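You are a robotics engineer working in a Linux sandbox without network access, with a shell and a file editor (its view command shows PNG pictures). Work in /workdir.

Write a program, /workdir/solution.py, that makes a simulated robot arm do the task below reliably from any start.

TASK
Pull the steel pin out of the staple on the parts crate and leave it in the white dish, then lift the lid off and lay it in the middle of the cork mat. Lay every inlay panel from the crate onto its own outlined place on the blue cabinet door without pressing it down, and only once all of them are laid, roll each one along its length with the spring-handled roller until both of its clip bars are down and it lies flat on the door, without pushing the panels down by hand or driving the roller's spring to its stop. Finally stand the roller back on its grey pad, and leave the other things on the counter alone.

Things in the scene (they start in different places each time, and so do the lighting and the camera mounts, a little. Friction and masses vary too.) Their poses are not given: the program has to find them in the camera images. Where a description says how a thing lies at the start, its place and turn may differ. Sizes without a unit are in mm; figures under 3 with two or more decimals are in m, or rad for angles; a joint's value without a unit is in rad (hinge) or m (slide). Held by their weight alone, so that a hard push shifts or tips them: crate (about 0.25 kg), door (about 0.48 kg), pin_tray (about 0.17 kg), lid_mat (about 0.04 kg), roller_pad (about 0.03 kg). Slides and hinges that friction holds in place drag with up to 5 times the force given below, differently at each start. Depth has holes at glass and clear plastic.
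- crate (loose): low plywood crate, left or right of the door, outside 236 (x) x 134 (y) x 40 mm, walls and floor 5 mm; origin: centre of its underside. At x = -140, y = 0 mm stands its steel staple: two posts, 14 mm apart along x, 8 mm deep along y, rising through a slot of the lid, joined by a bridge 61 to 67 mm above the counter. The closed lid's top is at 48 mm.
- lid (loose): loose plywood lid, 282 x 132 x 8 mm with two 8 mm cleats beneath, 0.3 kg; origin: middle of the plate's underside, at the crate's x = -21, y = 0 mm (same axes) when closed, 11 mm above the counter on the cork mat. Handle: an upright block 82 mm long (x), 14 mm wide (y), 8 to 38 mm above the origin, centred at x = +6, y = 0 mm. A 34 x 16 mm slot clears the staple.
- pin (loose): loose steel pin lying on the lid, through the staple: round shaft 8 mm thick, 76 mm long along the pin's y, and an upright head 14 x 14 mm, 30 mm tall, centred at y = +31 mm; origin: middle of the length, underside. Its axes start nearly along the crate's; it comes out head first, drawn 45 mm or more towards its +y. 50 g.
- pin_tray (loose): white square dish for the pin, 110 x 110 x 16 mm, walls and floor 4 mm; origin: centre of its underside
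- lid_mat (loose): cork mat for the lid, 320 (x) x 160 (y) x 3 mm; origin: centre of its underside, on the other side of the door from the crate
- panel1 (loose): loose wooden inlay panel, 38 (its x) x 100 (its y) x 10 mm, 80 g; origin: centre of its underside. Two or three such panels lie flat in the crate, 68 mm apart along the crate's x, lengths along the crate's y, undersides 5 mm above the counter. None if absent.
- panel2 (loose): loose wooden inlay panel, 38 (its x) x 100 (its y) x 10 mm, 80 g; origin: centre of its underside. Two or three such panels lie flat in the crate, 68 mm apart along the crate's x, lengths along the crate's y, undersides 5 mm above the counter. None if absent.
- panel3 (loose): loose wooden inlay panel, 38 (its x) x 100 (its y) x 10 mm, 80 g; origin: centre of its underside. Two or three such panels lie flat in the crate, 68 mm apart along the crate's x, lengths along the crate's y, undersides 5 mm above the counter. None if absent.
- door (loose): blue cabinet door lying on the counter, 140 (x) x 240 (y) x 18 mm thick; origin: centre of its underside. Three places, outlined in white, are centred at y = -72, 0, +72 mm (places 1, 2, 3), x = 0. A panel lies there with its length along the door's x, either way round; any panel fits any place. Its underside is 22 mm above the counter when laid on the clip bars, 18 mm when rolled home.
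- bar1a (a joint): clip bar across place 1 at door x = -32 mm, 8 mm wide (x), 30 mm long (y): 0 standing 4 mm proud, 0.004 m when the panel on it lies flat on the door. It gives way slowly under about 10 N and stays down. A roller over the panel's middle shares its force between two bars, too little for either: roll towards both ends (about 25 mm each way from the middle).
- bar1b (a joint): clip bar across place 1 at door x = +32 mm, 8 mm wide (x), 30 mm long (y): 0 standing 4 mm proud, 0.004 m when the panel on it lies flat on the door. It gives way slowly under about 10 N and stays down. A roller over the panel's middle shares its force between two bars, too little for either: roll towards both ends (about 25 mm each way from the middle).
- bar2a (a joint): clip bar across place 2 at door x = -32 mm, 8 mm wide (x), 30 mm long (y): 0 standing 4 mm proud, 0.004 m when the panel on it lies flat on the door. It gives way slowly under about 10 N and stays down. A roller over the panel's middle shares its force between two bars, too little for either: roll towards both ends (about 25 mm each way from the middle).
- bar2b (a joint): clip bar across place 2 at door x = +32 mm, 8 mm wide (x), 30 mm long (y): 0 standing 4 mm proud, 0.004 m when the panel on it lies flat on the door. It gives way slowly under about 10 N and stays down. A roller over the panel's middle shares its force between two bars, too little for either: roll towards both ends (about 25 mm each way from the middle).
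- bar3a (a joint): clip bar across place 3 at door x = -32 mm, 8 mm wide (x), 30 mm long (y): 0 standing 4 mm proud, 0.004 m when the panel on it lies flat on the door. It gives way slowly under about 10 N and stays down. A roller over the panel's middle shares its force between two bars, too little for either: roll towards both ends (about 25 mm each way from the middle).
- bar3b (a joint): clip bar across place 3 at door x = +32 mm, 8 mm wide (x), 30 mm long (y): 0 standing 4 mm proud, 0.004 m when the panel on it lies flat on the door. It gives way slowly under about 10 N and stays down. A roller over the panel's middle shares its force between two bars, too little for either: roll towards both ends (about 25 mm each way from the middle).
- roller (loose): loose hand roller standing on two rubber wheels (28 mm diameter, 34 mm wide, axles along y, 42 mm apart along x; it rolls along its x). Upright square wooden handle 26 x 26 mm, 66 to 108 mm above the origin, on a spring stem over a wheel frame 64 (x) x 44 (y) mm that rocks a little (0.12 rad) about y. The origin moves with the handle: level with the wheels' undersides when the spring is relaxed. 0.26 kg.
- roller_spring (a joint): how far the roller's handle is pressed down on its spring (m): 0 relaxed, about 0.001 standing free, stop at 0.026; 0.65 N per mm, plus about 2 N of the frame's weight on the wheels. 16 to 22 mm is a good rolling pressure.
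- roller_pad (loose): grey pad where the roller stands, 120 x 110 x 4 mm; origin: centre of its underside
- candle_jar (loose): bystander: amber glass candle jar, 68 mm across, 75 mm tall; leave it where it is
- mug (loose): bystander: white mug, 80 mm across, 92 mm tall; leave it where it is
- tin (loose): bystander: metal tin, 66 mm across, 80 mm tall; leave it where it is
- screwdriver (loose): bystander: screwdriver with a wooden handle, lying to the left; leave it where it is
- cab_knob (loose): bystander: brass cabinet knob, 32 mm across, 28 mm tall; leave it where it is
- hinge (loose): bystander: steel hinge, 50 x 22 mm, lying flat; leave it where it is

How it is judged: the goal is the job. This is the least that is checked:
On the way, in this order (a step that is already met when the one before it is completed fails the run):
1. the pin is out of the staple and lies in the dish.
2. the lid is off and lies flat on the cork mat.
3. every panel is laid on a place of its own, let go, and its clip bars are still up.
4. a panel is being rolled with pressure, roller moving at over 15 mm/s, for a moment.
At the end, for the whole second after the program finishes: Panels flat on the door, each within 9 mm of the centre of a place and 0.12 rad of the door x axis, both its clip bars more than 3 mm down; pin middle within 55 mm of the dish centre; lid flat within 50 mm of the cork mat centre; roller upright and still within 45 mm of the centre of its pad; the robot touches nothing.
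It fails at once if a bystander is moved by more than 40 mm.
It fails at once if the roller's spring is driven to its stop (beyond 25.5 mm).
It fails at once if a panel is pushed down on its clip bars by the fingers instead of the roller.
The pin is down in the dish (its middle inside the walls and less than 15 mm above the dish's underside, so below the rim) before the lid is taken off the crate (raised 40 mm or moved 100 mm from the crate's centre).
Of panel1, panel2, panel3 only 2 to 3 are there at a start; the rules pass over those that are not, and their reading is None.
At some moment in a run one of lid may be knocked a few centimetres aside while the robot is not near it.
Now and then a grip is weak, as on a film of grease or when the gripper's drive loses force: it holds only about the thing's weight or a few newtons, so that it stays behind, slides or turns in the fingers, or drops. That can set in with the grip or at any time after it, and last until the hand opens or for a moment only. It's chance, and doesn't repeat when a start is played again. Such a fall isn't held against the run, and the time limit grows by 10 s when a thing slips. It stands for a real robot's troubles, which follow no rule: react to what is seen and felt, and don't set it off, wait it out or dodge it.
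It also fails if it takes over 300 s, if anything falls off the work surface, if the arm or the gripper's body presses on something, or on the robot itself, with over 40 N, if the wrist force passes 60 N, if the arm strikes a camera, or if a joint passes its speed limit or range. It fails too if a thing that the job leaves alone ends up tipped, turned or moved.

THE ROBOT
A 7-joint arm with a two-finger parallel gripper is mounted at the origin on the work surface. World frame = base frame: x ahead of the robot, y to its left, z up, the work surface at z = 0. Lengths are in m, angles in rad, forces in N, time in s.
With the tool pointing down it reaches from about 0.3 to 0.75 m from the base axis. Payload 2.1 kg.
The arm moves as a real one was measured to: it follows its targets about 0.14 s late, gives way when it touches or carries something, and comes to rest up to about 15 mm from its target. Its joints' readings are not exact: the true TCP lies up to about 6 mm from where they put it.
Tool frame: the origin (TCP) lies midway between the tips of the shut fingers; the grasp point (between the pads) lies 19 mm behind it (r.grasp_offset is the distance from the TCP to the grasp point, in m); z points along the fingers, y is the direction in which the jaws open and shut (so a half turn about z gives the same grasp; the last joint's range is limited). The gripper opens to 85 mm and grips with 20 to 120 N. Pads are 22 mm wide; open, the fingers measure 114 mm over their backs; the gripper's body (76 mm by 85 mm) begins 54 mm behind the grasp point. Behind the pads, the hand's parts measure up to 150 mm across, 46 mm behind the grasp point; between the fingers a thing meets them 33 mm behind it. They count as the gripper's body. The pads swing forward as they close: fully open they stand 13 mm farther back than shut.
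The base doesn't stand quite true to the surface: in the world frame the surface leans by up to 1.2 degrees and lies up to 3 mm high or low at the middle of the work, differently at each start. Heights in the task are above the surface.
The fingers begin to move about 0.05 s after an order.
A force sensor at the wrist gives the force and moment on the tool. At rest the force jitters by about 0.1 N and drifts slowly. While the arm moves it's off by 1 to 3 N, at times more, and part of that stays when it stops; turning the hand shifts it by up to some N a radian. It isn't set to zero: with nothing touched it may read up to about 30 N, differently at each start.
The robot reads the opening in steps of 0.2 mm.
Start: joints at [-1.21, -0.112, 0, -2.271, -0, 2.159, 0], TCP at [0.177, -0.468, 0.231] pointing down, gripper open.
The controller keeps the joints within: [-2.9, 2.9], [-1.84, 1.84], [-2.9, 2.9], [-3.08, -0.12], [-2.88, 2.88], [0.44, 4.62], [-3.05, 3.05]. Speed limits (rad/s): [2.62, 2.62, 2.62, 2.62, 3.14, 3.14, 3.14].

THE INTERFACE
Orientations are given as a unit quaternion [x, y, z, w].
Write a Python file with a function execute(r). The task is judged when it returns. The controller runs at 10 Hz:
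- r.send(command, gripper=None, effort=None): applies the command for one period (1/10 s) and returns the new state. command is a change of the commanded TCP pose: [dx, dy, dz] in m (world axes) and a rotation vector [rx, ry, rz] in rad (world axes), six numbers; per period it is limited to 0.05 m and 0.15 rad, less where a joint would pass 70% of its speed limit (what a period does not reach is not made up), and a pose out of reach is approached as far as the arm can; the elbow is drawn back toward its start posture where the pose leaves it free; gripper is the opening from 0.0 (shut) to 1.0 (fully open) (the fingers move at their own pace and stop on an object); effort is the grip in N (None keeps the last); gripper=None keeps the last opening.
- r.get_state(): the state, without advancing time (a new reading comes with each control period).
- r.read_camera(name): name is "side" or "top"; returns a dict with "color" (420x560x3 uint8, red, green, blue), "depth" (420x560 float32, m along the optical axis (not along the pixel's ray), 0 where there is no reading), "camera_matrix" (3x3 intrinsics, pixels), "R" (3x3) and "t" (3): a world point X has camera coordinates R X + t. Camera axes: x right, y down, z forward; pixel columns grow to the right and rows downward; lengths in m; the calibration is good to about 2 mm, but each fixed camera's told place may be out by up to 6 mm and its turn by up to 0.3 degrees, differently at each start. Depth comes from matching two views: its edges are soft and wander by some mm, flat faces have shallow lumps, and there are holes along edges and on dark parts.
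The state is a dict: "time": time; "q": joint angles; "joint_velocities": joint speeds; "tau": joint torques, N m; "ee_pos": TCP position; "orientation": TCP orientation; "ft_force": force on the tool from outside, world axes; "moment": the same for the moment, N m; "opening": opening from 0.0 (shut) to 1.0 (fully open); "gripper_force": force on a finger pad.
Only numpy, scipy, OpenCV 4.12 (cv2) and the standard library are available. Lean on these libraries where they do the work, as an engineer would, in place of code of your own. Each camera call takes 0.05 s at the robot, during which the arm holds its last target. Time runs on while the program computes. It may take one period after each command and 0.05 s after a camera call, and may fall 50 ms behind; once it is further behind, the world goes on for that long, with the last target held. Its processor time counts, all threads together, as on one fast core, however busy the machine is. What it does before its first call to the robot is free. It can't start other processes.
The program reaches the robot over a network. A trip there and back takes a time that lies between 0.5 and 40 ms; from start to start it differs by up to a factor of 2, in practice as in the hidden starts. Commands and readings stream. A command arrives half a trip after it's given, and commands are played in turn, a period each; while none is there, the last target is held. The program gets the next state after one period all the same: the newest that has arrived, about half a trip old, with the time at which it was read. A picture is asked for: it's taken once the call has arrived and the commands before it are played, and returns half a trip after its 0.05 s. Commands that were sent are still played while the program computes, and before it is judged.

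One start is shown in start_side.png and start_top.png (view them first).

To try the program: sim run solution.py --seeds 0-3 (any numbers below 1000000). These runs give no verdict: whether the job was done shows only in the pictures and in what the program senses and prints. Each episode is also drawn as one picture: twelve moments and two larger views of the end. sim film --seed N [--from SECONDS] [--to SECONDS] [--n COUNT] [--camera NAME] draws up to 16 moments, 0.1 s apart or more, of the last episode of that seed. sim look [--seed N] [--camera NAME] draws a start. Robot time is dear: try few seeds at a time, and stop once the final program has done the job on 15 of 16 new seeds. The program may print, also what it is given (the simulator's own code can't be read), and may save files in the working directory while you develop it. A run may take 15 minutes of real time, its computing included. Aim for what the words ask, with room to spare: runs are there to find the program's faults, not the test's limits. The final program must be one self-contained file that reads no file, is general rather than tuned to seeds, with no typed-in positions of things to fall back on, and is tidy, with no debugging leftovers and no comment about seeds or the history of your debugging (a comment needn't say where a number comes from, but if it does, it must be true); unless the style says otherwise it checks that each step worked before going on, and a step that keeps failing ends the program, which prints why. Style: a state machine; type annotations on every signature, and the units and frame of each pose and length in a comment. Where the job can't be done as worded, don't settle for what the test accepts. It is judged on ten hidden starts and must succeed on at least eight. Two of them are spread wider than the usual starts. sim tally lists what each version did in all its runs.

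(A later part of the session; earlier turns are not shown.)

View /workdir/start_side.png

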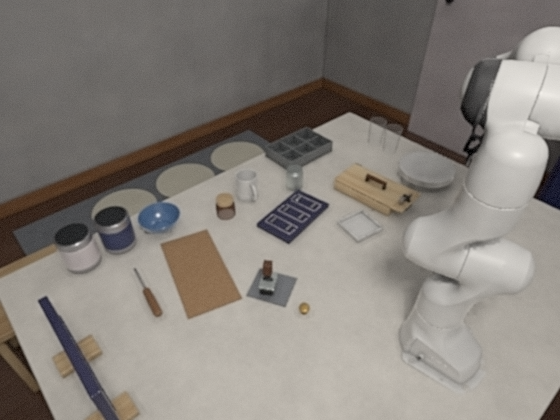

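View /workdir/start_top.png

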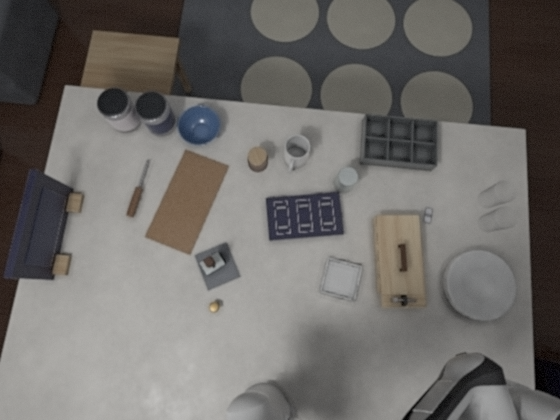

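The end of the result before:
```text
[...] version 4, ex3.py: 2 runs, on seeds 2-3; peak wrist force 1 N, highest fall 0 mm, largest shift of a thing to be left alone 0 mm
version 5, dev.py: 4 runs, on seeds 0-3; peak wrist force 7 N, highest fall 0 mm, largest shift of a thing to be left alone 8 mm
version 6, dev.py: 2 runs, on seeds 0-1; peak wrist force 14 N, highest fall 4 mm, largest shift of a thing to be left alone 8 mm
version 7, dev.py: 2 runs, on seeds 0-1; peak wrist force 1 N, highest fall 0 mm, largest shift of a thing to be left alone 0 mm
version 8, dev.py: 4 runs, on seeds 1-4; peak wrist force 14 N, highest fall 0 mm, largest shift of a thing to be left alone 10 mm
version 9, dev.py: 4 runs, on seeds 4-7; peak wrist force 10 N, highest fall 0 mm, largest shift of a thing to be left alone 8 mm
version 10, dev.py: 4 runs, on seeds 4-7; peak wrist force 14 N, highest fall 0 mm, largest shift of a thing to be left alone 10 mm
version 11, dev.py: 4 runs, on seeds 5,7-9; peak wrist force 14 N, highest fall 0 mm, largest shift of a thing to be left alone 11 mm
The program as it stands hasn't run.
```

```bash
cd /workdir && cat t3.py | head -20; cat > t8.py <<'E'
from t3 import *
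import sys
T=[]
for k in sys.argv[1:]:
    D=pickle.load(open(f'data/r_{k}.pkl','rb'))
    a=D['ph'][0][2]['colour'].astype(np.float32);b=D['ph'][-1][2]['colour'].astype(np.float32)
    im=np.dstack([a.mean(2),b.mean(2),b.mean(2)])
    T.append(cv2.resize(np.clip(im,0,255).astype(np.uint8)[100:400,40:520],None,fx=2,fy=2,interpolation=cv2.INTER_CUBIC))
cv2.imwrite('a.png',np.vstack([np.hstack(T[:2]),np.hstack(T[2:])]))
E
python3 t8.py 0.06712 -0.03568 -0.01877 0.03651; sim --help; ls
```

View /workdir/a.png

```text
from t1 import *
def PV(p): d=dict(p[2]);d['colour']=d['colour'].astype(np.float32);ph=Photo(**d).corrected(p[4]);return ph,View(ph,Counter(**p[3]))
if __name__=='__main__':
 T=[]
 for k in sys.argv[1:]:
    D=pickle.load(open(f'data/r_{k}.pkl','rb'));ph,v=PV(D['ph'][-1]);im=big(ph);w=D['rel'][-1][1];h=Pose(*w[[0,1,3]])
    p,_=v.refine([v.edge(v.red_excess,PANEL_SIZE,.028,.023,h)],h,.008,.06);print(np.round((p.xy-h.xy)*1e3,1),v.read(v.redness,patch((.08,.02),.028),p).mean())
    draw(im,v,h,PANEL_SIZE,.028)
    r=cv2.resize(cv2.applyColorMap(np.clip((v.redness)/.1*255,0,255).astype(np.uint8),cv2.COLORMAP_TURBO),None,fx=3,fy=3,interpolation=cv2.INTER_NEAREST)
    T.append(np.hstack([im[480:900,330:1380],r[480:900,330:1380]]))
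 cv2.imwrite('a.png',np.vstack(T))
usage: sim [-h] {run,look,film,tally} ...

positional arguments:
  {run,look,film,tally}

options:
  -h, --help            show this help message and exit
a.png
arm.py
b.png
c.png
cap.py
capfit.py
data
dev.py
ex1.py
ex3.py
id.py
lg.py
mk.sh
model.py
pics
solution.py
src
start_side.png
start_top.png
t1.py
t2.py
t3.py
t4.py
t5.py
t6.py
t7.py
t8.py
tune.py
v1.py
v2.py
v3.py
v4.py
v5.py
v6.py
v7.py
v8.py
v9.py
vw.py
```

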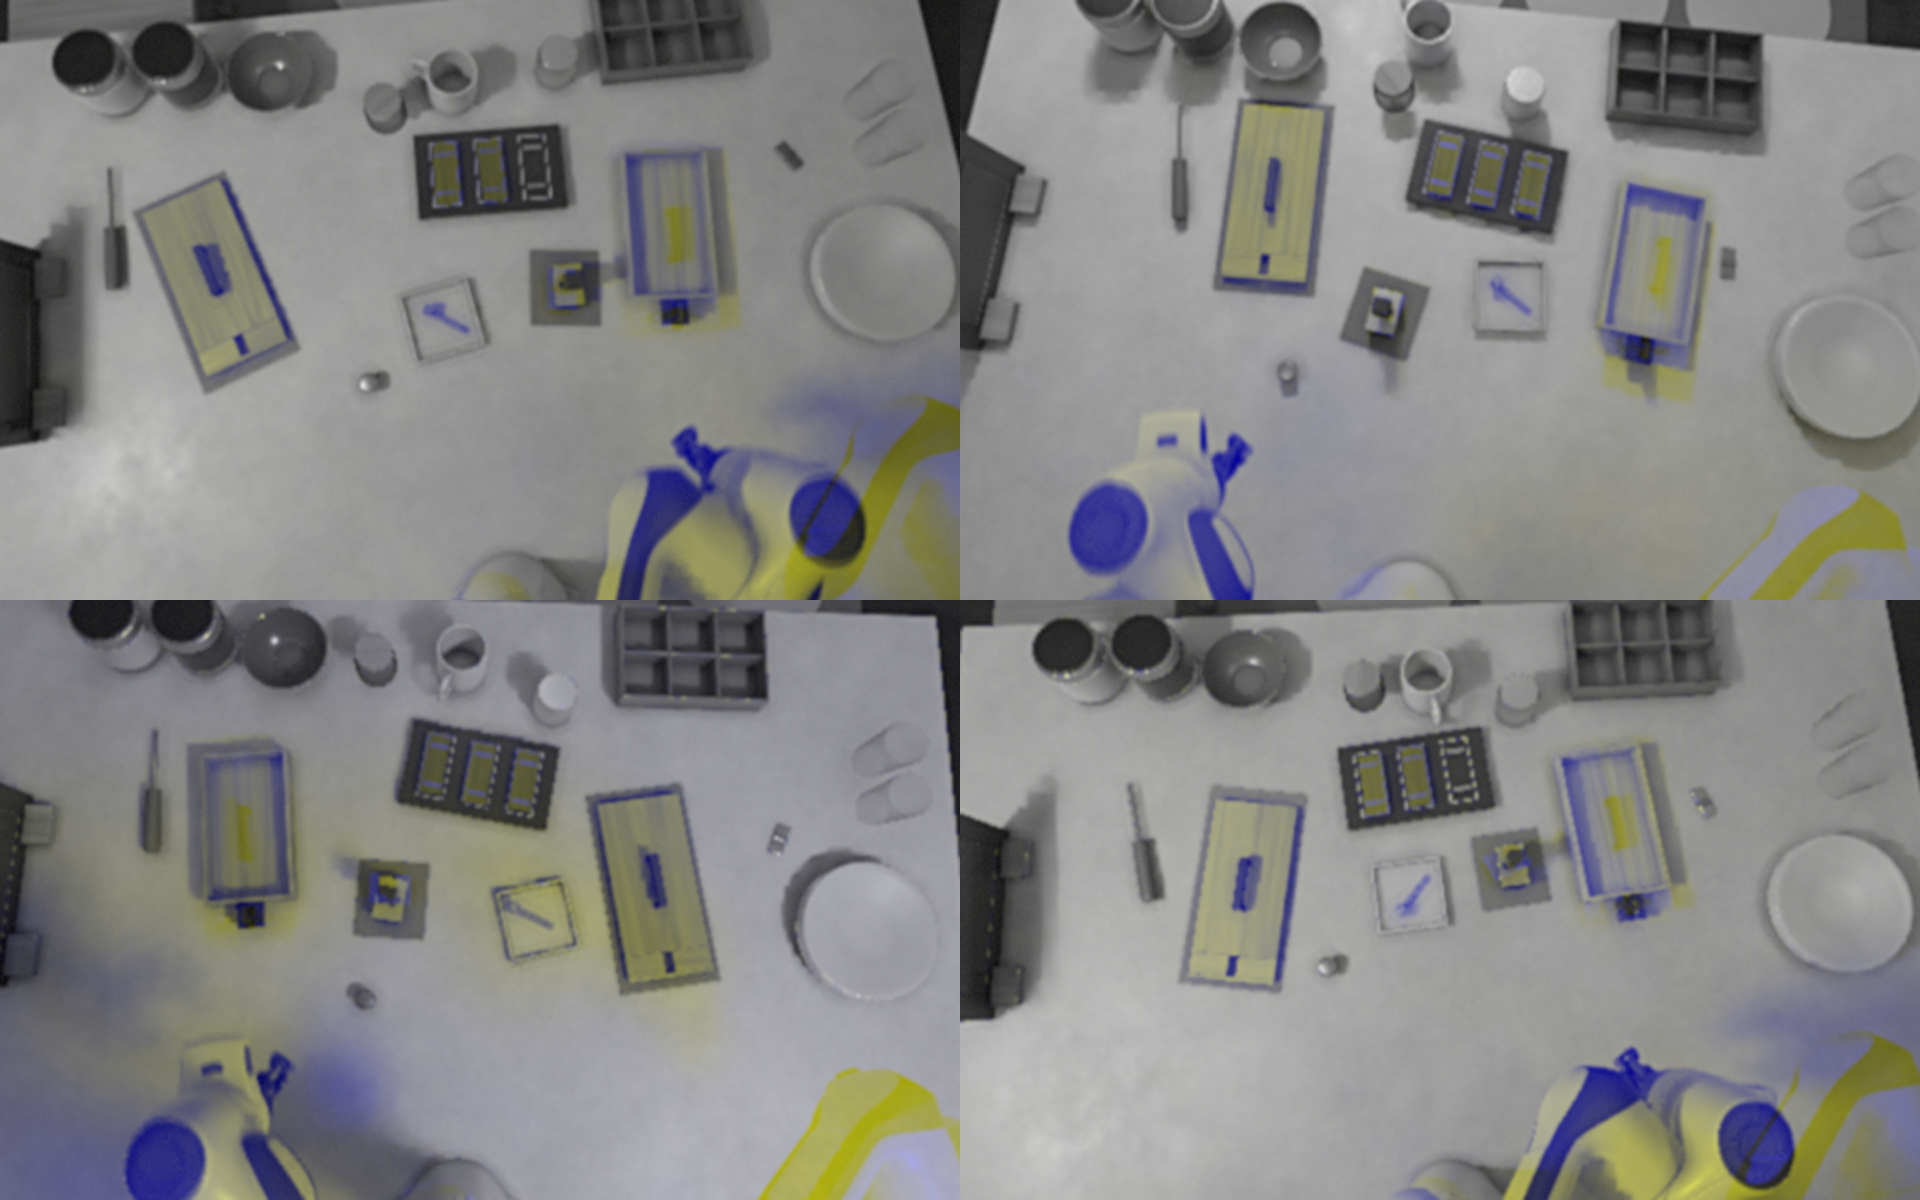

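```bash
cd /workdir && cat > t9.py <<'E'
from t3 import *
import sys,t1
t1.require=lambda *a:None
T=[]
for k in sys.argv[1:]:
    D=pickle.load(open(f'data/r_{k}.pkl','rb'));last=D['ph'][-1]
    P=[(p[0],)+PV((p[0],p[1],p[2],last[3],last[4])) for p in D['ph'] if p[1]>=3]
    lid,_=find_lid(P[0][2]);c0=lid.shifted(.021);c=c0;row=[]
    for i,(t,ph,v) in enumerate(P):
        l,top=find_lid(v)
        if top>.035: c=l.shifted(.021);s='L'
        else: c=track_crate(v,c);s='C'
        print(f'{t:.0f}{s}',np.round(c0.local(c.xy)*1e3,1),round(c.yaw-c0.yaw,3),end=' | ')
        u,w=v.pixels(np.r_[c0.shifted(-.06).xy,.04]).astype(int)
        row.append(cv2.resize(np.clip(ph.colour[w-45:w+40,u-35:u+35,::-1],0,255).astype(np.uint8),None,fx=4,fy=4,interpolation=cv2.INTER_CUBIC))
    print();T.append(np.hstack([row[i] for i in(0,1,2,3,4,5,-1)]))
cv2.imwrite('a.png',np.vstack(T))
E
python3 t9.py 0.06712 -0.03568 -0.01877 0.03651
```

View /workdir/a.png

```text
0L [0. 0.] 0.0 | 28L [11.9 -2.3] -0.01 | 48L [11.8 -2.1] -0.007 | 68C [11.3 -5.1] -0.008 | 85C [11.3 -5.1] -0.008 | 103C [11.3 -5.1] -0.008 | 118C [11.3 -5.1] -0.008 | 132C [11.3 -5.1] -0.008 | 187C [11.3 -5.1] -0.008 | 
0L [0. 0.] 0.0 | 29L [-7.3  2.4] -0.002 | 46L [-7.2  1.7] -0.003 | 63C [-0.9 -1.4] 0.006 | 81C [-0.6 -1.6] 0.006 | 99C [-1.1 -1.7] 0.009 | 115C [-0.8 -1.9] 0.009 | 189C [-0.6 -1.6] 0.01 | 
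0L [0. 0.] 0.0 | 28L [0.5 0.2] -0.002 | 47L [ 6.1 10. ] 0.021 | 66C [6.5 9.2] 0.008 | 83C [6.3 9.5] 0.006 | 102C [6.3 9.7] 0.008 | 120C [7.1 9.9] 0.006 | 193C [6.8 9.7] 0.008 | 
0L [0. 0.] 0.0 | 30L [ 0.5 -2.2] -0.016 | 48L [ 0.3 -2. ] -0.014 | 66C [-2.5 -8.5] 0.008 | 84C [-2.6 -8. ] 0.008 | 103C [-2.6 -8. ] 0.008 | 159C [-2.4 -8.2] 0.014 |
```

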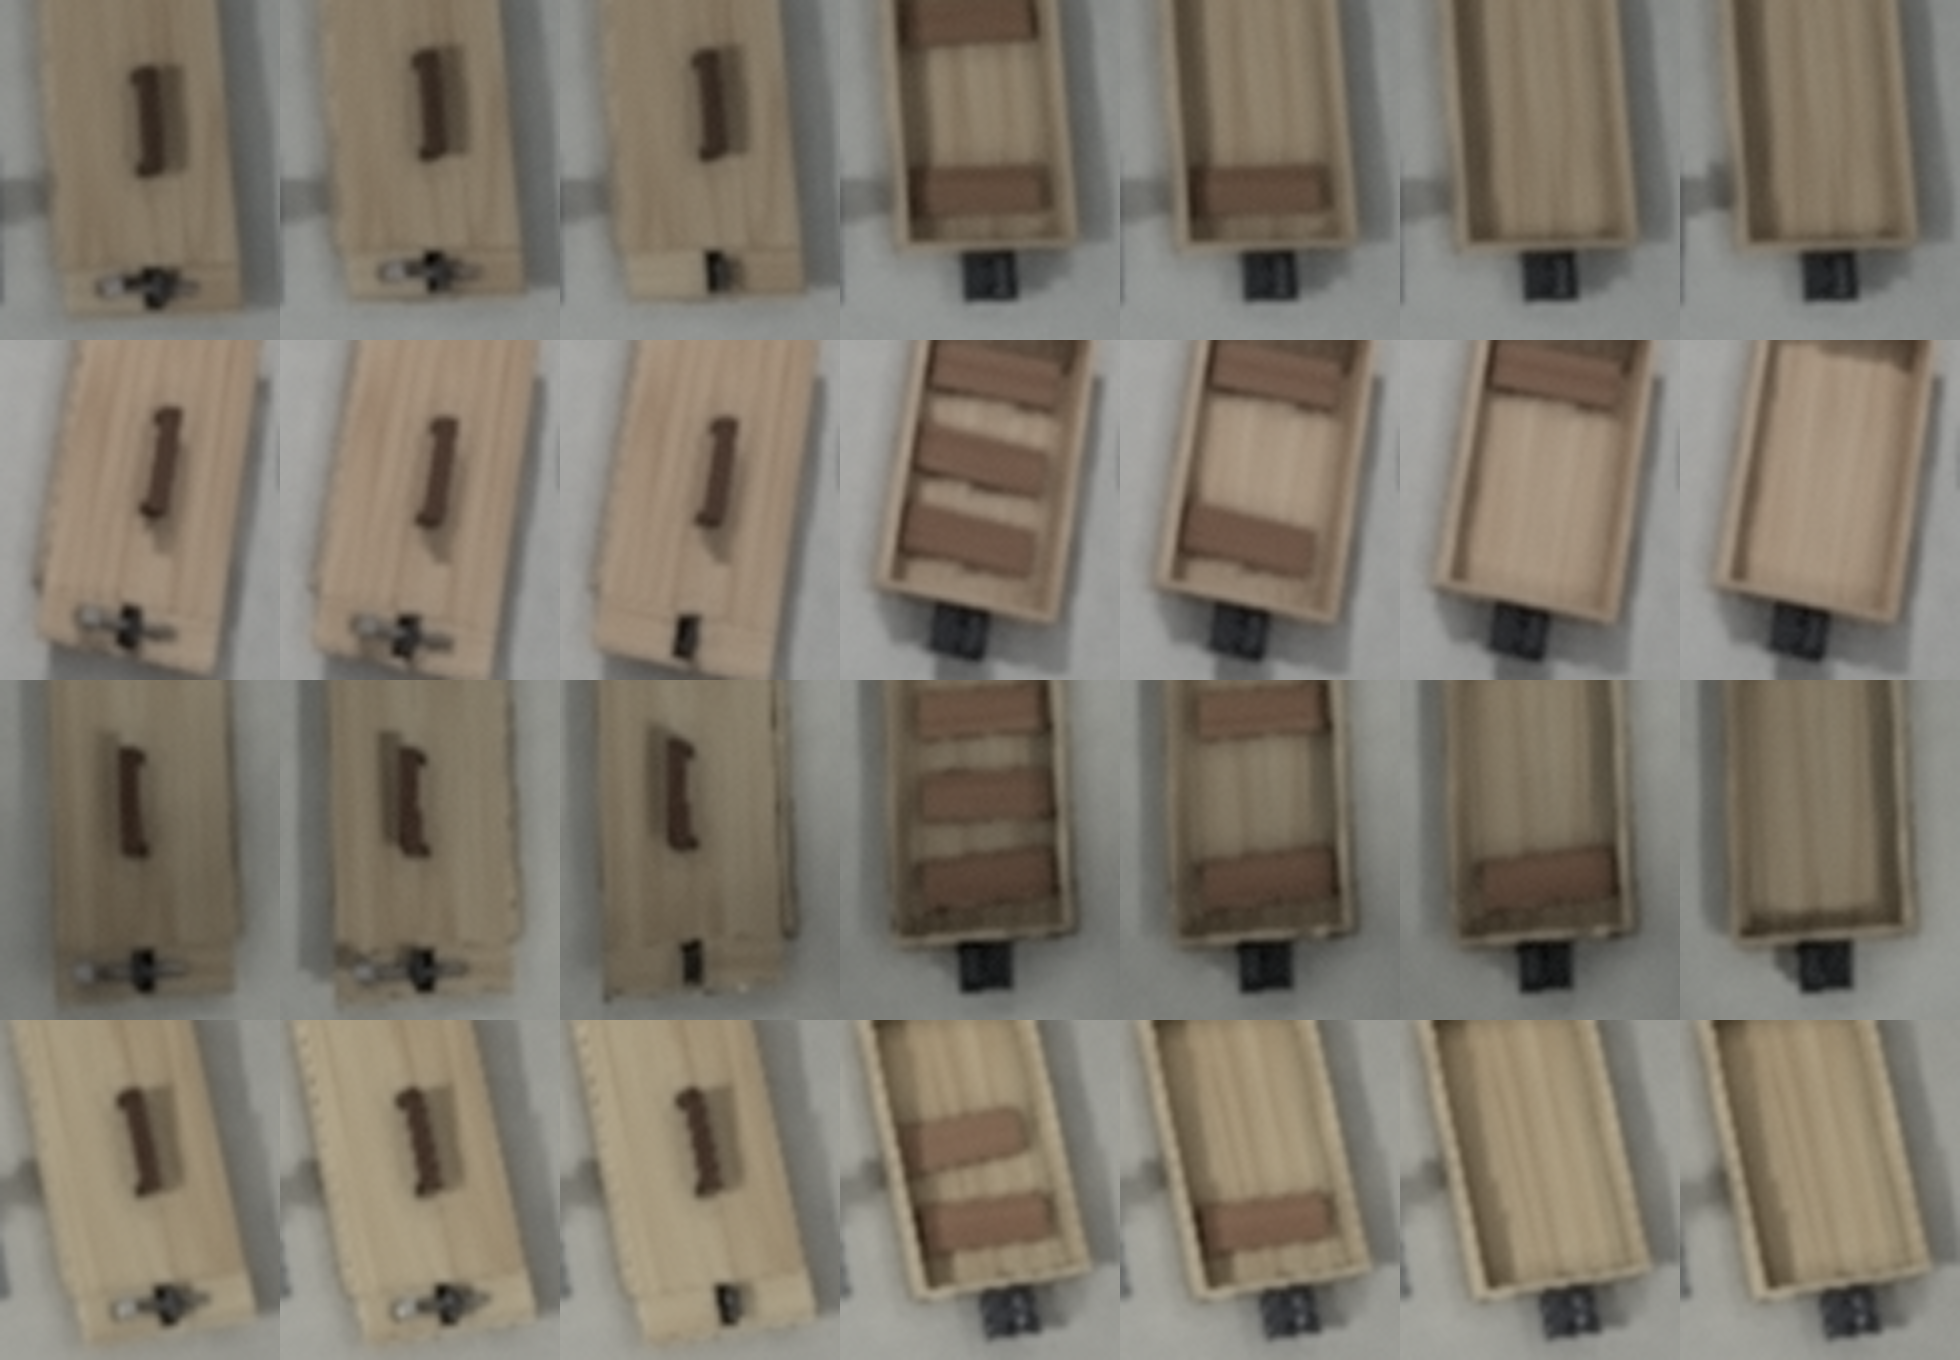

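```bash
cd /workdir && cat lg.py; python3 lg.py 0.06712 0 29 4; sim film --help
```

```bash
cd /workdir && python3 lg.py -0.01877 28 47 3; sim film --seed 5 --from 0 --to 30 --n 16 --camera top
```

```text
import pickle,sys,numpy as np
np.set_printoptions(suppress=True,linewidth=200,precision=1,floatmode='fixed')
D=pickle.load(open(f'data/r_{sys.argv[1]}.pkl','rb'));a,b=float(sys.argv[2]),float(sys.argv[3]);st=int(sys.argv[4]) if len(sys.argv)>4 else 1
L=[l for l in D['log'] if a<=l[0]<=b];f0=L[0][3];m0=L[0][7]
for t,g,w,f,wd,gf,push,m,q in L[::st]: print(f'{t:.1f}',g[:3]*1e3,'err',(w-g)*1e3,'F',f-f0,'M',(m-m0)*100,f'w {wd*1e3:.1f} {gf:.0f}')
0.4 [ 177.7 -467.8  231.2] err [-1.1  4.6 10.5 -9.0] F [0.0 0.0 0.0] M [0.0 0.0 0.0] w 81.5 0
0.8 [ 203.3 -468.4  223.6] err [-18.3   2.6   0.1 -97.1] F [ 0.1 -0.2 -1.2] M [-5.0  1.3  4.5] w 22.8 0
1.2 [ 254.1 -465.4  209.0] err [ -25.2    1.6    4.4 -159.9] F [-2.8 -0.3  0.5] M [-6.3  3.7 15.6] w 0.0 0
1.6 [ 318.8 -454.1  190.8] err [ -26.8   -0.3    5.1 -188.7] F [-0.4  0.5 -1.7] M [-10.6   7.3  36.0] w 0.0 0
2.0 [ 384.0 -433.9  172.5] err [ -24.4   -2.2    4.4 -182.3] F [-0.6 -3.1  1.0] M [-16.5   5.2  56.3] w 0.0 0
2.4 [ 435.9 -411.0  157.9] err [ -18.3   -2.3    2.2 -139.3] F [-2.2 -6.1 -0.9] M [-22.2   3.0  72.8] w 0.0 0
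2.8 [ 462.2 -396.9  150.4] err [ -7.2   1.8  -1.5 -60.8] F [ 0.2 -4.8  0.2] M [-23.2   0.5  76.2] w 0.0 0
3.2 [ 463.4 -396.2  150.0] err [ 0.7  5.6 -3.8 -3.6] F [ 0.4 -4.5 -0.0] M [-29.5   3.2  76.4] w 0.0 0
3.6 [ 463.4 -396.2  150.0] err [ -3.5   3.5  -3.5 -10.4] F [-2.6 -5.1 -2.1] M [-72.6  30.1  65.4] w 0.0 0
4.0 [ 463.4 -396.2  150.0] err [ -7.1   1.4  -6.7 -19.9] F [-1.5 -6.0 -3.3] M [-107.9   63.0   52.3] w 0.0 0
4.4 [ 463.4 -396.2  150.0] err [ -3.5  -0.5  -9.6 -18.8] F [-1.8 -5.9 -3.2] M [-115.3   67.9   47.1] w 0.0 0
5.0 [ 463.4 -396.2  150.0] err [ 1.4 -3.0 -6.0 -7.0] F [-3.2 -6.0 -3.9] M [-115.2   70.0   46.1] w 0.0 0
5.3 [ 463.4 -396.2  150.0] err [ 6.2 -1.9 -5.3 -1.2] F [-1.4 -4.5 -2.8] M [-85.4  40.1  61.6] w 0.0 0
5.8 [ 463.4 -396.2  150.0] err [ 7.1  4.4 -3.3  5.7] F [-0.3 -3.4 -0.6] M [-36.1   7.9  76.1] w 0.0 0
6.2 [ 483.1 -384.7  150.0] err [-11.6  -4.9  -3.8   5.5] F [-1.3 -4.8 -1.1] M [-30.4   5.7  77.7] w 0.0 0
6.5 [ 540.5 -345.1  150.0] err [-23.9 -12.1  -0.8   5.7] F [-0.6 -5.1 -1.7] M [-27.2   2.1  78.6] w 0.0 0
7.0 [ 582.1 -309.5  150.0] err [-11.2  -3.8  -2.6   7.9] F [ 0.1 -3.6 -2.3] M [-21.5  -2.9  77.7] w 0.0 0
7.3 [ 584.4 -307.4  128.2] err [-0.2  3.9 13.6  5.3] F [-0.7 -4.3  0.3] M [-24.9   2.7  76.4] w 0.0 0
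7.8 [ 584.4 -307.4   76.6] err [-0.9  1.0 16.2  1.4] F [-0.6 -3.8 -1.7] M [-24.2   1.7  77.7] w 0.0 0
8.2 [ 584.4 -307.4   66.0] err [-1.5  1.1 -6.2  2.3] F [-0.6 -4.5 -1.1] M [-22.4   1.7  76.4] w 0.0 0
8.6 [ 584.4 -307.4   60.0] err [ 0.8 -1.6  4.0  1.8] F [-0.4 -4.1 -0.5] M [-22.5   0.5  75.9] w 0.0 0
8.9 [ 584.4 -307.4   54.0] err [-0.8 -0.3  3.2  4.6] F [-0.5 -3.8 -0.3] M [-20.3   0.5  77.4] w 0.0 0
9.3 [ 584.4 -307.4   54.4] err [-1.4 -0.3 -2.7 -4.4] F [-1.5 -3.7  3.4] M [-2.4 32.6 77.9] w -0.0 2
9.8 [ 584.4 -307.4  100.8] err [ -0.1  -2.0 -27.7  -3.2] F [ 0.2 -5.1 -1.2] M [-23.5   0.6  77.6] w 0.0 0
10.2 [ 584.4 -307.4  147.2] err [  1.7  -3.5 -12.9  -3.7] F [-0.6 -4.4  0.5] M [-24.8  -0.5  78.4] w 0.0 0
10.6 [ 585.2 -296.8  150.0] err [  1.0 -10.5   0.6  48.3] F [-1.0 -4.5 -0.6] M [-27.2   2.0  76.3] w 0.0 0
10.9 [ 586.5 -255.3  150.0] err [  3.6 -21.4  -3.0 123.2] F [-0.9 -3.6 -0.4] M [-23.3   3.0  73.7] w 0.0 0
11.3 [ 583.3 -194.3  150.0] err [  7.8 -26.0  -2.4 172.4] F [-0.6 -3.6 -0.5] M [-18.8   3.6  64.2] w 0.0 0
11.8 [ 571.9 -126.2  150.0] err [ 11.5 -26.4  -2.5 194.1] F [-1.8 -3.1 -2.3] M [-10.7   4.8  46.0] w 0.0 0
12.2 [552.9 -62.6 150.0] err [ 13.5 -23.2  -2.4 188.4] F [-0.4 -1.2  1.4] M [-3.5  3.1 24.6] w 0.0 0
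12.6 [531.4 -12.6 150.0] err [ 12.4 -19.1  -2.1 154.1] F [-0.1 -1.2 -2.0] M [-1.1 -2.0  7.4] w 0.0 0
12.9 [514.8  18.0 150.0] err [  8.5 -10.3  -1.8  95.9] F [ 0.4 -1.0 -1.5] M [ 2.4 -4.2 -3.7] w 0.0 0
13.3 [510.3  25.5 150.0] err [ 2.0 -2.7 -1.3 17.2] F [ 0.6 -0.1 -0.8] M [-1.2 -6.4 -5.2] w 0.0 0
13.8 [510.3  25.5 150.0] err [ 0.9 -3.4 -0.4  4.6] F [ 2.1 -0.9 -0.4] M [ 18.7 -10.5  -2.9] w 0.0 0
14.2 [510.3  25.5 150.0] err [-6.3  0.0  1.1 10.8] F [-0.3  1.9 -1.2] M [77.2 -1.4  4.5] w 0.0 0
14.6 [510.3  25.5 150.0] err [-4.5  4.5 -4.5 12.0] F [ 0.5  2.3 -3.0] M [114.1   6.0  10.4] w 0.0 0
15.1 [510.3  25.5 150.0] err [-1.1  1.1 -3.9  2.2] F [ 0.5  2.5 -3.3] M [112.9   8.7   9.4] w 0.0 0
15.5 [510.3  25.5 150.0] err [ 5.1  3.7 -4.7  0.7] F [-0.1  2.5 -3.1] M [90.5  2.8  7.5] w 0.0 0
15.9 [510.3  25.5 150.0] err [ 3.8 -0.8 -1.1 -1.5] F [ 0.8 -0.1 -1.3] M [30.4 -5.4  0.1] w 0.0 0
16.3 [512.8  25.0 150.0] err [-0.8 -4.4 -0.7 -2.6] F [ 1.2 -1.1 -0.8] M [-1.4 -5.9 -4.7] w 0.0 0
16.7 [556.1  14.8 150.0] err [-25.5   4.3   3.0  -3.0] F [ 0.7 -0.5  0.1] M [ 2.0 -3.4 -7.7] w 0.0 0
17.1 [606.9   0.3 150.0] err [-22.3   2.6   2.3  -4.2] F [ 1.8 -0.3  0.2] M [ 0.7 -9.2 -8.3] w 0.0 0
17.5 [616.0  -2.6 140.1] err [-0.3 -2.6  6.8 -4.2] F [ 1.3 -1.2 -0.2] M [ -2.2 -11.1  -6.7] w 0.0 0
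17.9 [616.0  -2.6  85.2] err [-0.0  0.1 25.4 -1.1] F [ 1.3 -1.4 -1.7] M [-0.8 -7.2 -7.0] w 0.0 0
18.3 [616.0  -2.6  38.7] err [-1.5 -0.4 11.3 -0.8] F [-0.0 -0.3 -1.4] M [ 1.5 -7.4 -5.6] w 0.0 0
18.7 [616.0  -2.6  34.5] err [-2.4 -0.3 -2.3 -1.1] F [ 0.5 -0.5 -0.8] M [-0.7 -6.2 -7.5] w 0.0 0
19.1 [616.0  -2.6  28.5] err [ 1.2  0.0  6.3 -2.3] F [ 0.9 -0.6 -0.5] M [-1.8 -7.6 -6.1] w 0.0 0
19.5 [616.0  -2.6  22.5] err [-0.3  0.6  2.0 -2.2] F [ 1.1 -0.3 -0.8] M [-2.5 -8.4 -7.0] w 0.0 0
19.9 [616.0  -2.6  16.5] err [-0.4  0.8  4.0 -2.8] F [-0.6 -0.7  2.6] M [-6.6 40.8 -5.5] w -0.0 1
20.3 [616.0  -2.6  59.4] err [  2.1   1.2 -26.8  -3.0] F [ 0.6 -0.4 -2.5] M [-0.4 -5.4 -8.4] w 0.0 0
20.7 [616.0  -2.6 126.4] err [  1.3   4.2 -25.6   3.3] F [ 0.2 -1.7 -1.2] M [-2.5 -4.9 -7.4] w 0.0 0
21.1 [615.1   0.4 150.0] err [4.4 2.9 0.6 2.5] F [ 1.1 -0.6  0.4] M [-3.5 -5.3 -7.8] w 0.0 0
21.5 [594.2  57.1 150.0] err [ 16.6 -26.7  -2.4 -39.0] F [ 0.8 -1.4 -0.6] M [-9.9 -9.0 -5.2] w 0.0 0
21.9 [547.7 143.7 150.0] err [ 26.6 -25.0  -2.0 -54.1] F [1.7 0.8 0.2] M [-0.8 -6.5 -1.3] w 0.0 0
22.3 [493.3 213.2 150.0] err [ 24.0 -13.6  -1.4 -44.2] F [0.3 1.3 0.2] M [ 0.9 -1.9  2.9] w 0.0 0
22.7 [466.5 240.0 150.0] err [ 7.1  0.6 -0.7 -7.5] F [-0.6  0.1 -0.5] M [2.4 1.9 4.2] w 0.0 0
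23.1 [466.5 240.0 150.0] err [ 3.1 -1.3  0.0  3.3] F [ 1.1 -0.8 -1.4] M [7.9 2.3 5.8] w 0.0 0
23.5 [466.5 240.0 150.0] err [-4.3 -2.9  2.0  6.3] F [-1.0  1.4 -1.5] M [52.0 30.5  4.6] w 0.0 0
23.9 [466.5 240.0 150.0] err [-6.1  1.7 -2.1  5.2] F [-1.6  2.9 -3.8] M [92.1 55.1  2.4] w 0.0 0
24.3 [466.5 240.0 150.0] err [-1.4  1.2 -3.6 -3.7] F [-1.1  1.6 -3.0] M [94.8 56.7  2.5] w 0.0 0
24.8 [466.5 240.0 150.0] err [ 3.7  4.9 -4.1 -7.3] F [-1.1  1.2 -3.2] M [86.3 52.3  2.1] w 0.0 0
25.2 [466.5 240.0 150.0] err [ 4.7  2.9 -1.3 -3.7] F [ 0.0 -0.5 -1.0] M [38.4 22.1  5.4] w 0.0 0
25.6 [466.5 240.0 150.0] err [ 4.1 -2.7  0.2 -3.1] F [-0.2 -0.8 -0.7] M [0.3 0.1 6.1] w 0.0 0
26.0 [447.0 247.3 151.3] err [ 16.0  -4.9  -2.3 -72.9] F [ 0.3 -1.0 -0.6] M [-0.1 -2.7  5.8] w 0.0 0
26.4 [397.6 261.9 154.5] err [  27.4   -4.4   -3.5 -144.4] F [ 0.4 -1.4 -1.7] M [-3.4 -0.4 17.3] w 0.0 0
26.8 [332.7 271.9 158.8] err [  32.1   -1.3   -3.3 -179.7] F [-2.4 -2.7 -1.4] M [-5.0  4.0 36.0] w 0.0 0
27.2 [267.1 271.4 163.4] err [  31.1    4.5   -3.1 -185.6] F [-2.2 -1.1  0.9] M [-10.7   6.5  54.5] w 0.0 0
27.6 [214.5 262.5 167.3] err [  23.6    5.7   -1.2 -156.6] F [-1.4 -5.3  0.0] M [-17.0   5.8  69.6] w 0.0 0
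28.0 [184.5 253.6 169.7] err [ 11.5   4.2   0.2 -89.0] F [-0.8 -4.3  0.5] M [-23.2   3.7  77.6] w 0.0 0
28.6 [185.4 250.6 169.8] err [-3.2  1.2  1.5 13.8] F [-0.8 -4.6 -0.6] M [-23.5   1.6  76.6] w 18.1 0
usage: sim film [-h] [--seed SEED] [--from START] [--to STOP] [--n N]
                [--camera CAMERA]

options:
  -h, --help       show this help message and exit
  --seed SEED
  --from START
  --to STOP
  --n N
  --camera CAMERA
```

```text
28.1 [208.7 270.9 168.4] err [  29.8   21.2   -1.4 -133.3] F [0.0 0.0 0.0] M [0.0 0.0 0.0] w 0.0 0
28.4 [182.2 253.5 169.9] err [ 15.6   8.9   1.2 -71.3] F [ 1.2  1.8 -1.2] M [-5.5 -0.4  0.0] w 0.0 0
28.9 [188.9 258.6 169.1] err [ -5.6  -7.1   3.0 -31.4] F [ 1.9  2.2 -0.4] M [-9.2 -1.0 -0.5] w 18.1 0
29.2 [228.4 284.9 165.4] err [-26.6 -18.6   9.0 -82.2] F [ 1.1  4.3 -0.1] M [-11.7   1.8   2.6] w 41.9 0
29.5 [289.0 317.0 160.0] err [ -37.6  -21.3   12.6 -110.3] F [ 1.1  2.9 -0.7] M [-12.7  -3.1   4.7] w 41.9 0
29.8 [354.5 342.3 154.6] err [ -38.7  -15.5    9.7 -107.0] F [1.0 4.1 0.8] M [-13.3  -7.3   4.1] w 41.9 0
30.1 [403.1 355.9 150.9] err [-25.0  -7.7   4.4 -70.3] F [ 1.0  6.5 -0.2] M [-12.1 -11.0   4.4] w 41.9 0
30.4 [414.5 358.5 147.3] err [ -0.1  -2.5   2.1 -16.1] F [1.0 5.7 0.2] M [-10.4 -17.3   7.9] w 41.9 0
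30.7 [414.5 358.5 119.0] err [ 1.5 -0.5 18.8 -2.6] F [ 0.8  6.2 -0.1] M [-14.6  -8.8   7.9] w 41.9 0
31.0 [414.5 358.5  90.7] err [ 0.1 -0.7 14.1 -1.0] F [ 0.6  5.5 -0.4] M [-14.0  -8.6   7.2] w 41.9 0
31.3 [414.5 358.5  88.0] err [-0.0 -1.0 -2.6 -0.6] F [ 0.6  5.4 -0.6] M [-15.2  -8.7   7.7] w 41.9 0
31.6 [414.5 358.5  88.0] err [ 0.5 -0.3 -1.6 -1.2] F [1.4 5.6 0.0] M [-14.6  -9.6   6.5] w 41.9 0
31.9 [414.5 358.5  85.0] err [ 1.0  0.6  3.6 -1.3] F [ 0.6  5.3 -0.5] M [-14.6  -9.5   7.5] w 41.9 0
32.2 [414.5 358.5  76.0] err [-0.3  0.5  8.1 -0.5] F [ 0.8  5.7 -0.0] M [-15.7  -9.3   7.6] w 41.9 0
32.5 [414.5 358.5  67.0] err [-0.2  0.1  4.9 -0.8] F [ 0.2  6.0 -0.5] M [-15.6  -8.2   8.0] w 41.9 0
32.8 [414.5 358.5  60.0] err [-0.0  0.3  3.3 -0.8] F [1.1 4.6 0.4] M [-14.3  -9.1   7.1] w 41.9 0
33.1 [414.5 358.5  60.0] err [-0.2  0.3 -0.1 -0.9] F [ 0.6  5.6 -0.1] M [-14.1  -8.9   8.0] w 41.9 0
33.4 [414.5 358.5  60.0] err [-0.2  0.5 -0.1 -1.2] F [ 0.6  5.8 -0.2] M [-14.6  -9.9   7.3] w 22.4 0
33.7 [414.5 358.5  60.0] err [ 0.1  0.8  0.1 -1.5] F [0.4 5.2 1.2] M [-19.1  -6.2   6.7] w 11.7 58
34.0 [414.5 358.5  62.0] err [ 0.1  0.8 -1.9 -1.9] F [0.5 5.2 1.5] M [-17.8  -4.1   7.8] w 11.7 59
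34.3 [413.6 367.2  62.0] err [ 0.0 -6.2 -1.2  0.9] F [ 0.6  5.4 -1.0] M [-18.8  -8.2   7.9] w 11.7 58
34.6 [411.4 387.0  62.0] err [ -0.1 -11.1   1.6   2.3] F [ 0.9  5.2 -0.7] M [-16.3 -10.9   7.3] w 11.7 58
34.9 [409.1 408.5  62.0] err [ -0.4 -10.6   0.3   4.1] F [-0.1  6.2 -0.3] M [-15.1 -10.2   6.8] w 11.7 58
35.2 [407.7 422.0  62.0] err [-0.5 -4.8 -0.3  4.6] F [-0.2  5.7 -0.9] M [-12.3  -8.8   6.9] w 11.7 58
35.5 [407.6 423.1  72.1] err [ 0.4  1.3 -9.7  4.3] F [ 0.3  5.6 -0.9] M [-14.7  -9.9   8.3] w 11.7 58
35.8 [407.6 423.1 108.8] err [  2.1   3.5 -26.7   4.7] F [ 1.0  5.7 -1.3] M [-13.8  -9.6   5.8] w 11.7 58
36.1 [407.6 423.1 139.6] err [  2.5   4.6 -15.2   5.3] F [1.4 4.9 0.2] M [-14.9 -10.7   7.0] w 11.7 58
36.4 [408.1 414.5 142.3] err [ 1.3 11.9  1.1 13.0] F [ 0.8  5.8 -0.2] M [ -7.8 -11.0   7.4] w 11.7 58
36.7 [410.8 373.9 142.3] err [ 1.5 28.2 -3.8 29.5] F [ 0.5  5.8 -1.3] M [-7.2 -7.7  6.3] w 11.7 58
37.0 [415.2 308.3 142.3] err [ 6.0 38.0 -4.0 38.6] F [ 0.2  5.9 -1.0] M [-10.4  -7.8   5.6] w 11.7 58
37.3 [420.6 227.1 142.3] err [ 6.0 43.2 -2.9 45.0] F [ 0.4  4.9 -1.0] M [-12.9  -8.2   5.0] w 11.7 58
37.6 [426.3 139.7 142.3] err [ 4.1 44.0 -2.3 48.7] F [-0.4  6.2  0.5] M [-12.4  -7.5   3.6] w 11.7 58
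37.9 [431.9  55.4 142.3] err [ 1.8 39.6 -1.4 46.5] F [ 2.9  2.8 -0.3] M [-14.0  -7.9   5.1] w 11.7 58
38.2 [436.7 -16.5 142.3] err [-0.5 32.4 -0.8 38.1] F [ 3.1  2.0 -2.0] M [-13.7  -5.8   3.2] w 11.7 58
38.5 [440.0 -66.4 142.3] err [-4.0 23.7 -0.3 24.5] F [ 2.1  3.3 -0.7] M [-15.3  -3.0   2.1] w 11.7 58
38.8 [441.2 -85.2 142.3] err [-1.1  7.9  0.8  6.9] F [ 1.4  2.5 -1.0] M [-13.5  -6.3   2.4] w 11.7 58
39.1 [441.2 -85.2 119.8] err [-1.1 -1.2 17.3 -1.2] F [2.3 2.5 0.1] M [-9.3 -6.1  3.4] w 11.7 58
39.4 [441.2 -85.2  74.7] err [-0.7  2.1 28.2  0.5] F [ 2.3  2.7 -0.3] M [-8.6 -3.5  2.0] w 11.7 58
39.7 [441.2 -85.2  40.9] err [-1.8  2.2 15.8  1.4] F [ 1.5  3.5 -0.3] M [-10.2  -4.6   1.5] w 11.7 58
40.0 [441.2 -85.2  38.0] err [-4.0  2.5 -3.4  3.3] F [ 1.6  3.3 -1.5] M [-7.5 -3.5  2.2] w 11.7 58
40.3 [441.2 -85.2  29.0] err [ 0.5  0.3  7.9 -0.2] F [ 2.0  2.8 -0.6] M [-9.8 -8.8  4.0] w 11.7 58
40.6 [441.2 -85.2  21.0] err [-0.9  0.2  6.8  0.9] F [ 1.6  2.5 -1.1] M [-6.7 -6.3  3.0] w 11.7 58
40.9 [441.2 -85.2  21.0] err [-1.3  0.6 -1.9  1.7] F [ 2.1  3.2 -0.9] M [-8.9 -6.2  3.0] w 11.7 58
41.2 [441.2 -85.2  21.0] err [ 0.4  0.0 -1.6 -0.8] F [ 1.4  3.0 -0.8] M [-9.9 -5.7  2.2] w 11.7 58
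41.5 [441.2 -85.2  21.0] err [ 0.9  0.4 -0.9 -1.3] F [ 1.6  3.0 -0.6] M [-10.2  -4.3   3.3] w 11.7 58
41.8 [441.2 -85.2  17.4] err [ 1.2  1.1  2.8 -1.6] F [ 1.5  3.3 -0.8] M [-8.1 -4.7  2.8] w 11.7 58
42.1 [441.2 -85.2  13.8] err [ 1.0  0.8  4.1 -3.7] F [ 1.5  2.9 -0.8] M [-9.4 -3.8  3.1] w 11.7 58
42.4 [441.2 -85.2  16.2] err [ 1.7  1.0 -0.0 -1.8] F [1.3 3.3 2.0] M [-3.6  3.6  1.0] w 11.7 59
42.7 [441.2 -85.2  16.2] err [ 1.6  0.9 -0.0  5.8] F [ 1.8  3.0 -0.0] M [-7.6 -4.1  1.6] w 27.9 0
43.0 [441.2 -85.2  26.1] err [ 1.7  1.1 -9.6  4.9] F [ 1.8  3.4 -0.5] M [-8.2 -4.7  2.9] w 28.1 0
43.3 [441.2 -85.2  66.5] err [  1.4   1.4 -29.2   6.1] F [ 2.5  3.4 -1.2] M [-5.8 -6.4  2.2] w 28.1 0
43.6 [441.2 -85.2 115.3] err [  1.4   2.9 -28.2   6.9] F [ 1.5  3.7 -1.6] M [-9.1 -3.7  2.5] w 28.1 0
43.9 [441.2 -85.2 147.4] err [  4.3   2.8 -12.9   7.2] F [1.9 2.8 0.7] M [-10.8  -7.0   3.2] w 28.1 0
44.2 [437.8 -90.3 150.3] err [ 7.4  5.7  1.3 32.1] F [1.9 4.1 0.7] M [-9.3 -6.0  4.0] w 28.1 0
44.5 [ 420.8 -113.8  151.9] err [14.0 14.7 -2.3 97.4] F [ 1.3  2.6 -1.2] M [-5.7 -4.7  2.6] w 28.1 0
44.8 [ 390.8 -148.1  154.5] err [ 22.5  17.9  -3.5 148.3] F [3.0 1.7 2.6] M [-2.3 -5.3  0.9] w 28.1 0
45.1 [ 350.3 -183.9  157.7] err [ 27.9  15.7  -3.5 178.9] F [1.2 0.6 0.2] M [-0.3 -5.3  0.4] w 28.1 0
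45.4 [ 303.8 -214.2  161.2] err [ 29.7  11.8  -2.4 190.4] F [0.1 1.0 0.4] M [ 3.9 -6.0 -0.6] w 28.1 0
45.7 [ 257.4 -235.0  164.5] err [ 28.2   6.7  -1.9 182.1] F [-1.4  0.4 -1.6] M [ 6.7 -9.9 -1.9] w 28.1 0
46.0 [ 217.7 -246.5  167.3] err [ 23.3   2.4  -1.2 153.6] F [-1.5 -3.1  0.3] M [  7.9 -13.0   0.2] w 28.1 0
46.3 [ 190.4 -251.1  169.3] err [ 16.8   0.9  -0.3 107.2] F [-3.0 -3.4 -0.3] M [  8.8 -15.9   1.8] w 28.1 0
46.6 [ 180.3 -252.2  170.0] err [ 7.7  0.6  0.7 40.5] F [-3.9 -0.5  0.6] M [ 11.5 -16.2   1.9] w 28.1 0
picture: /workdir/pics/part_0_5.png
```

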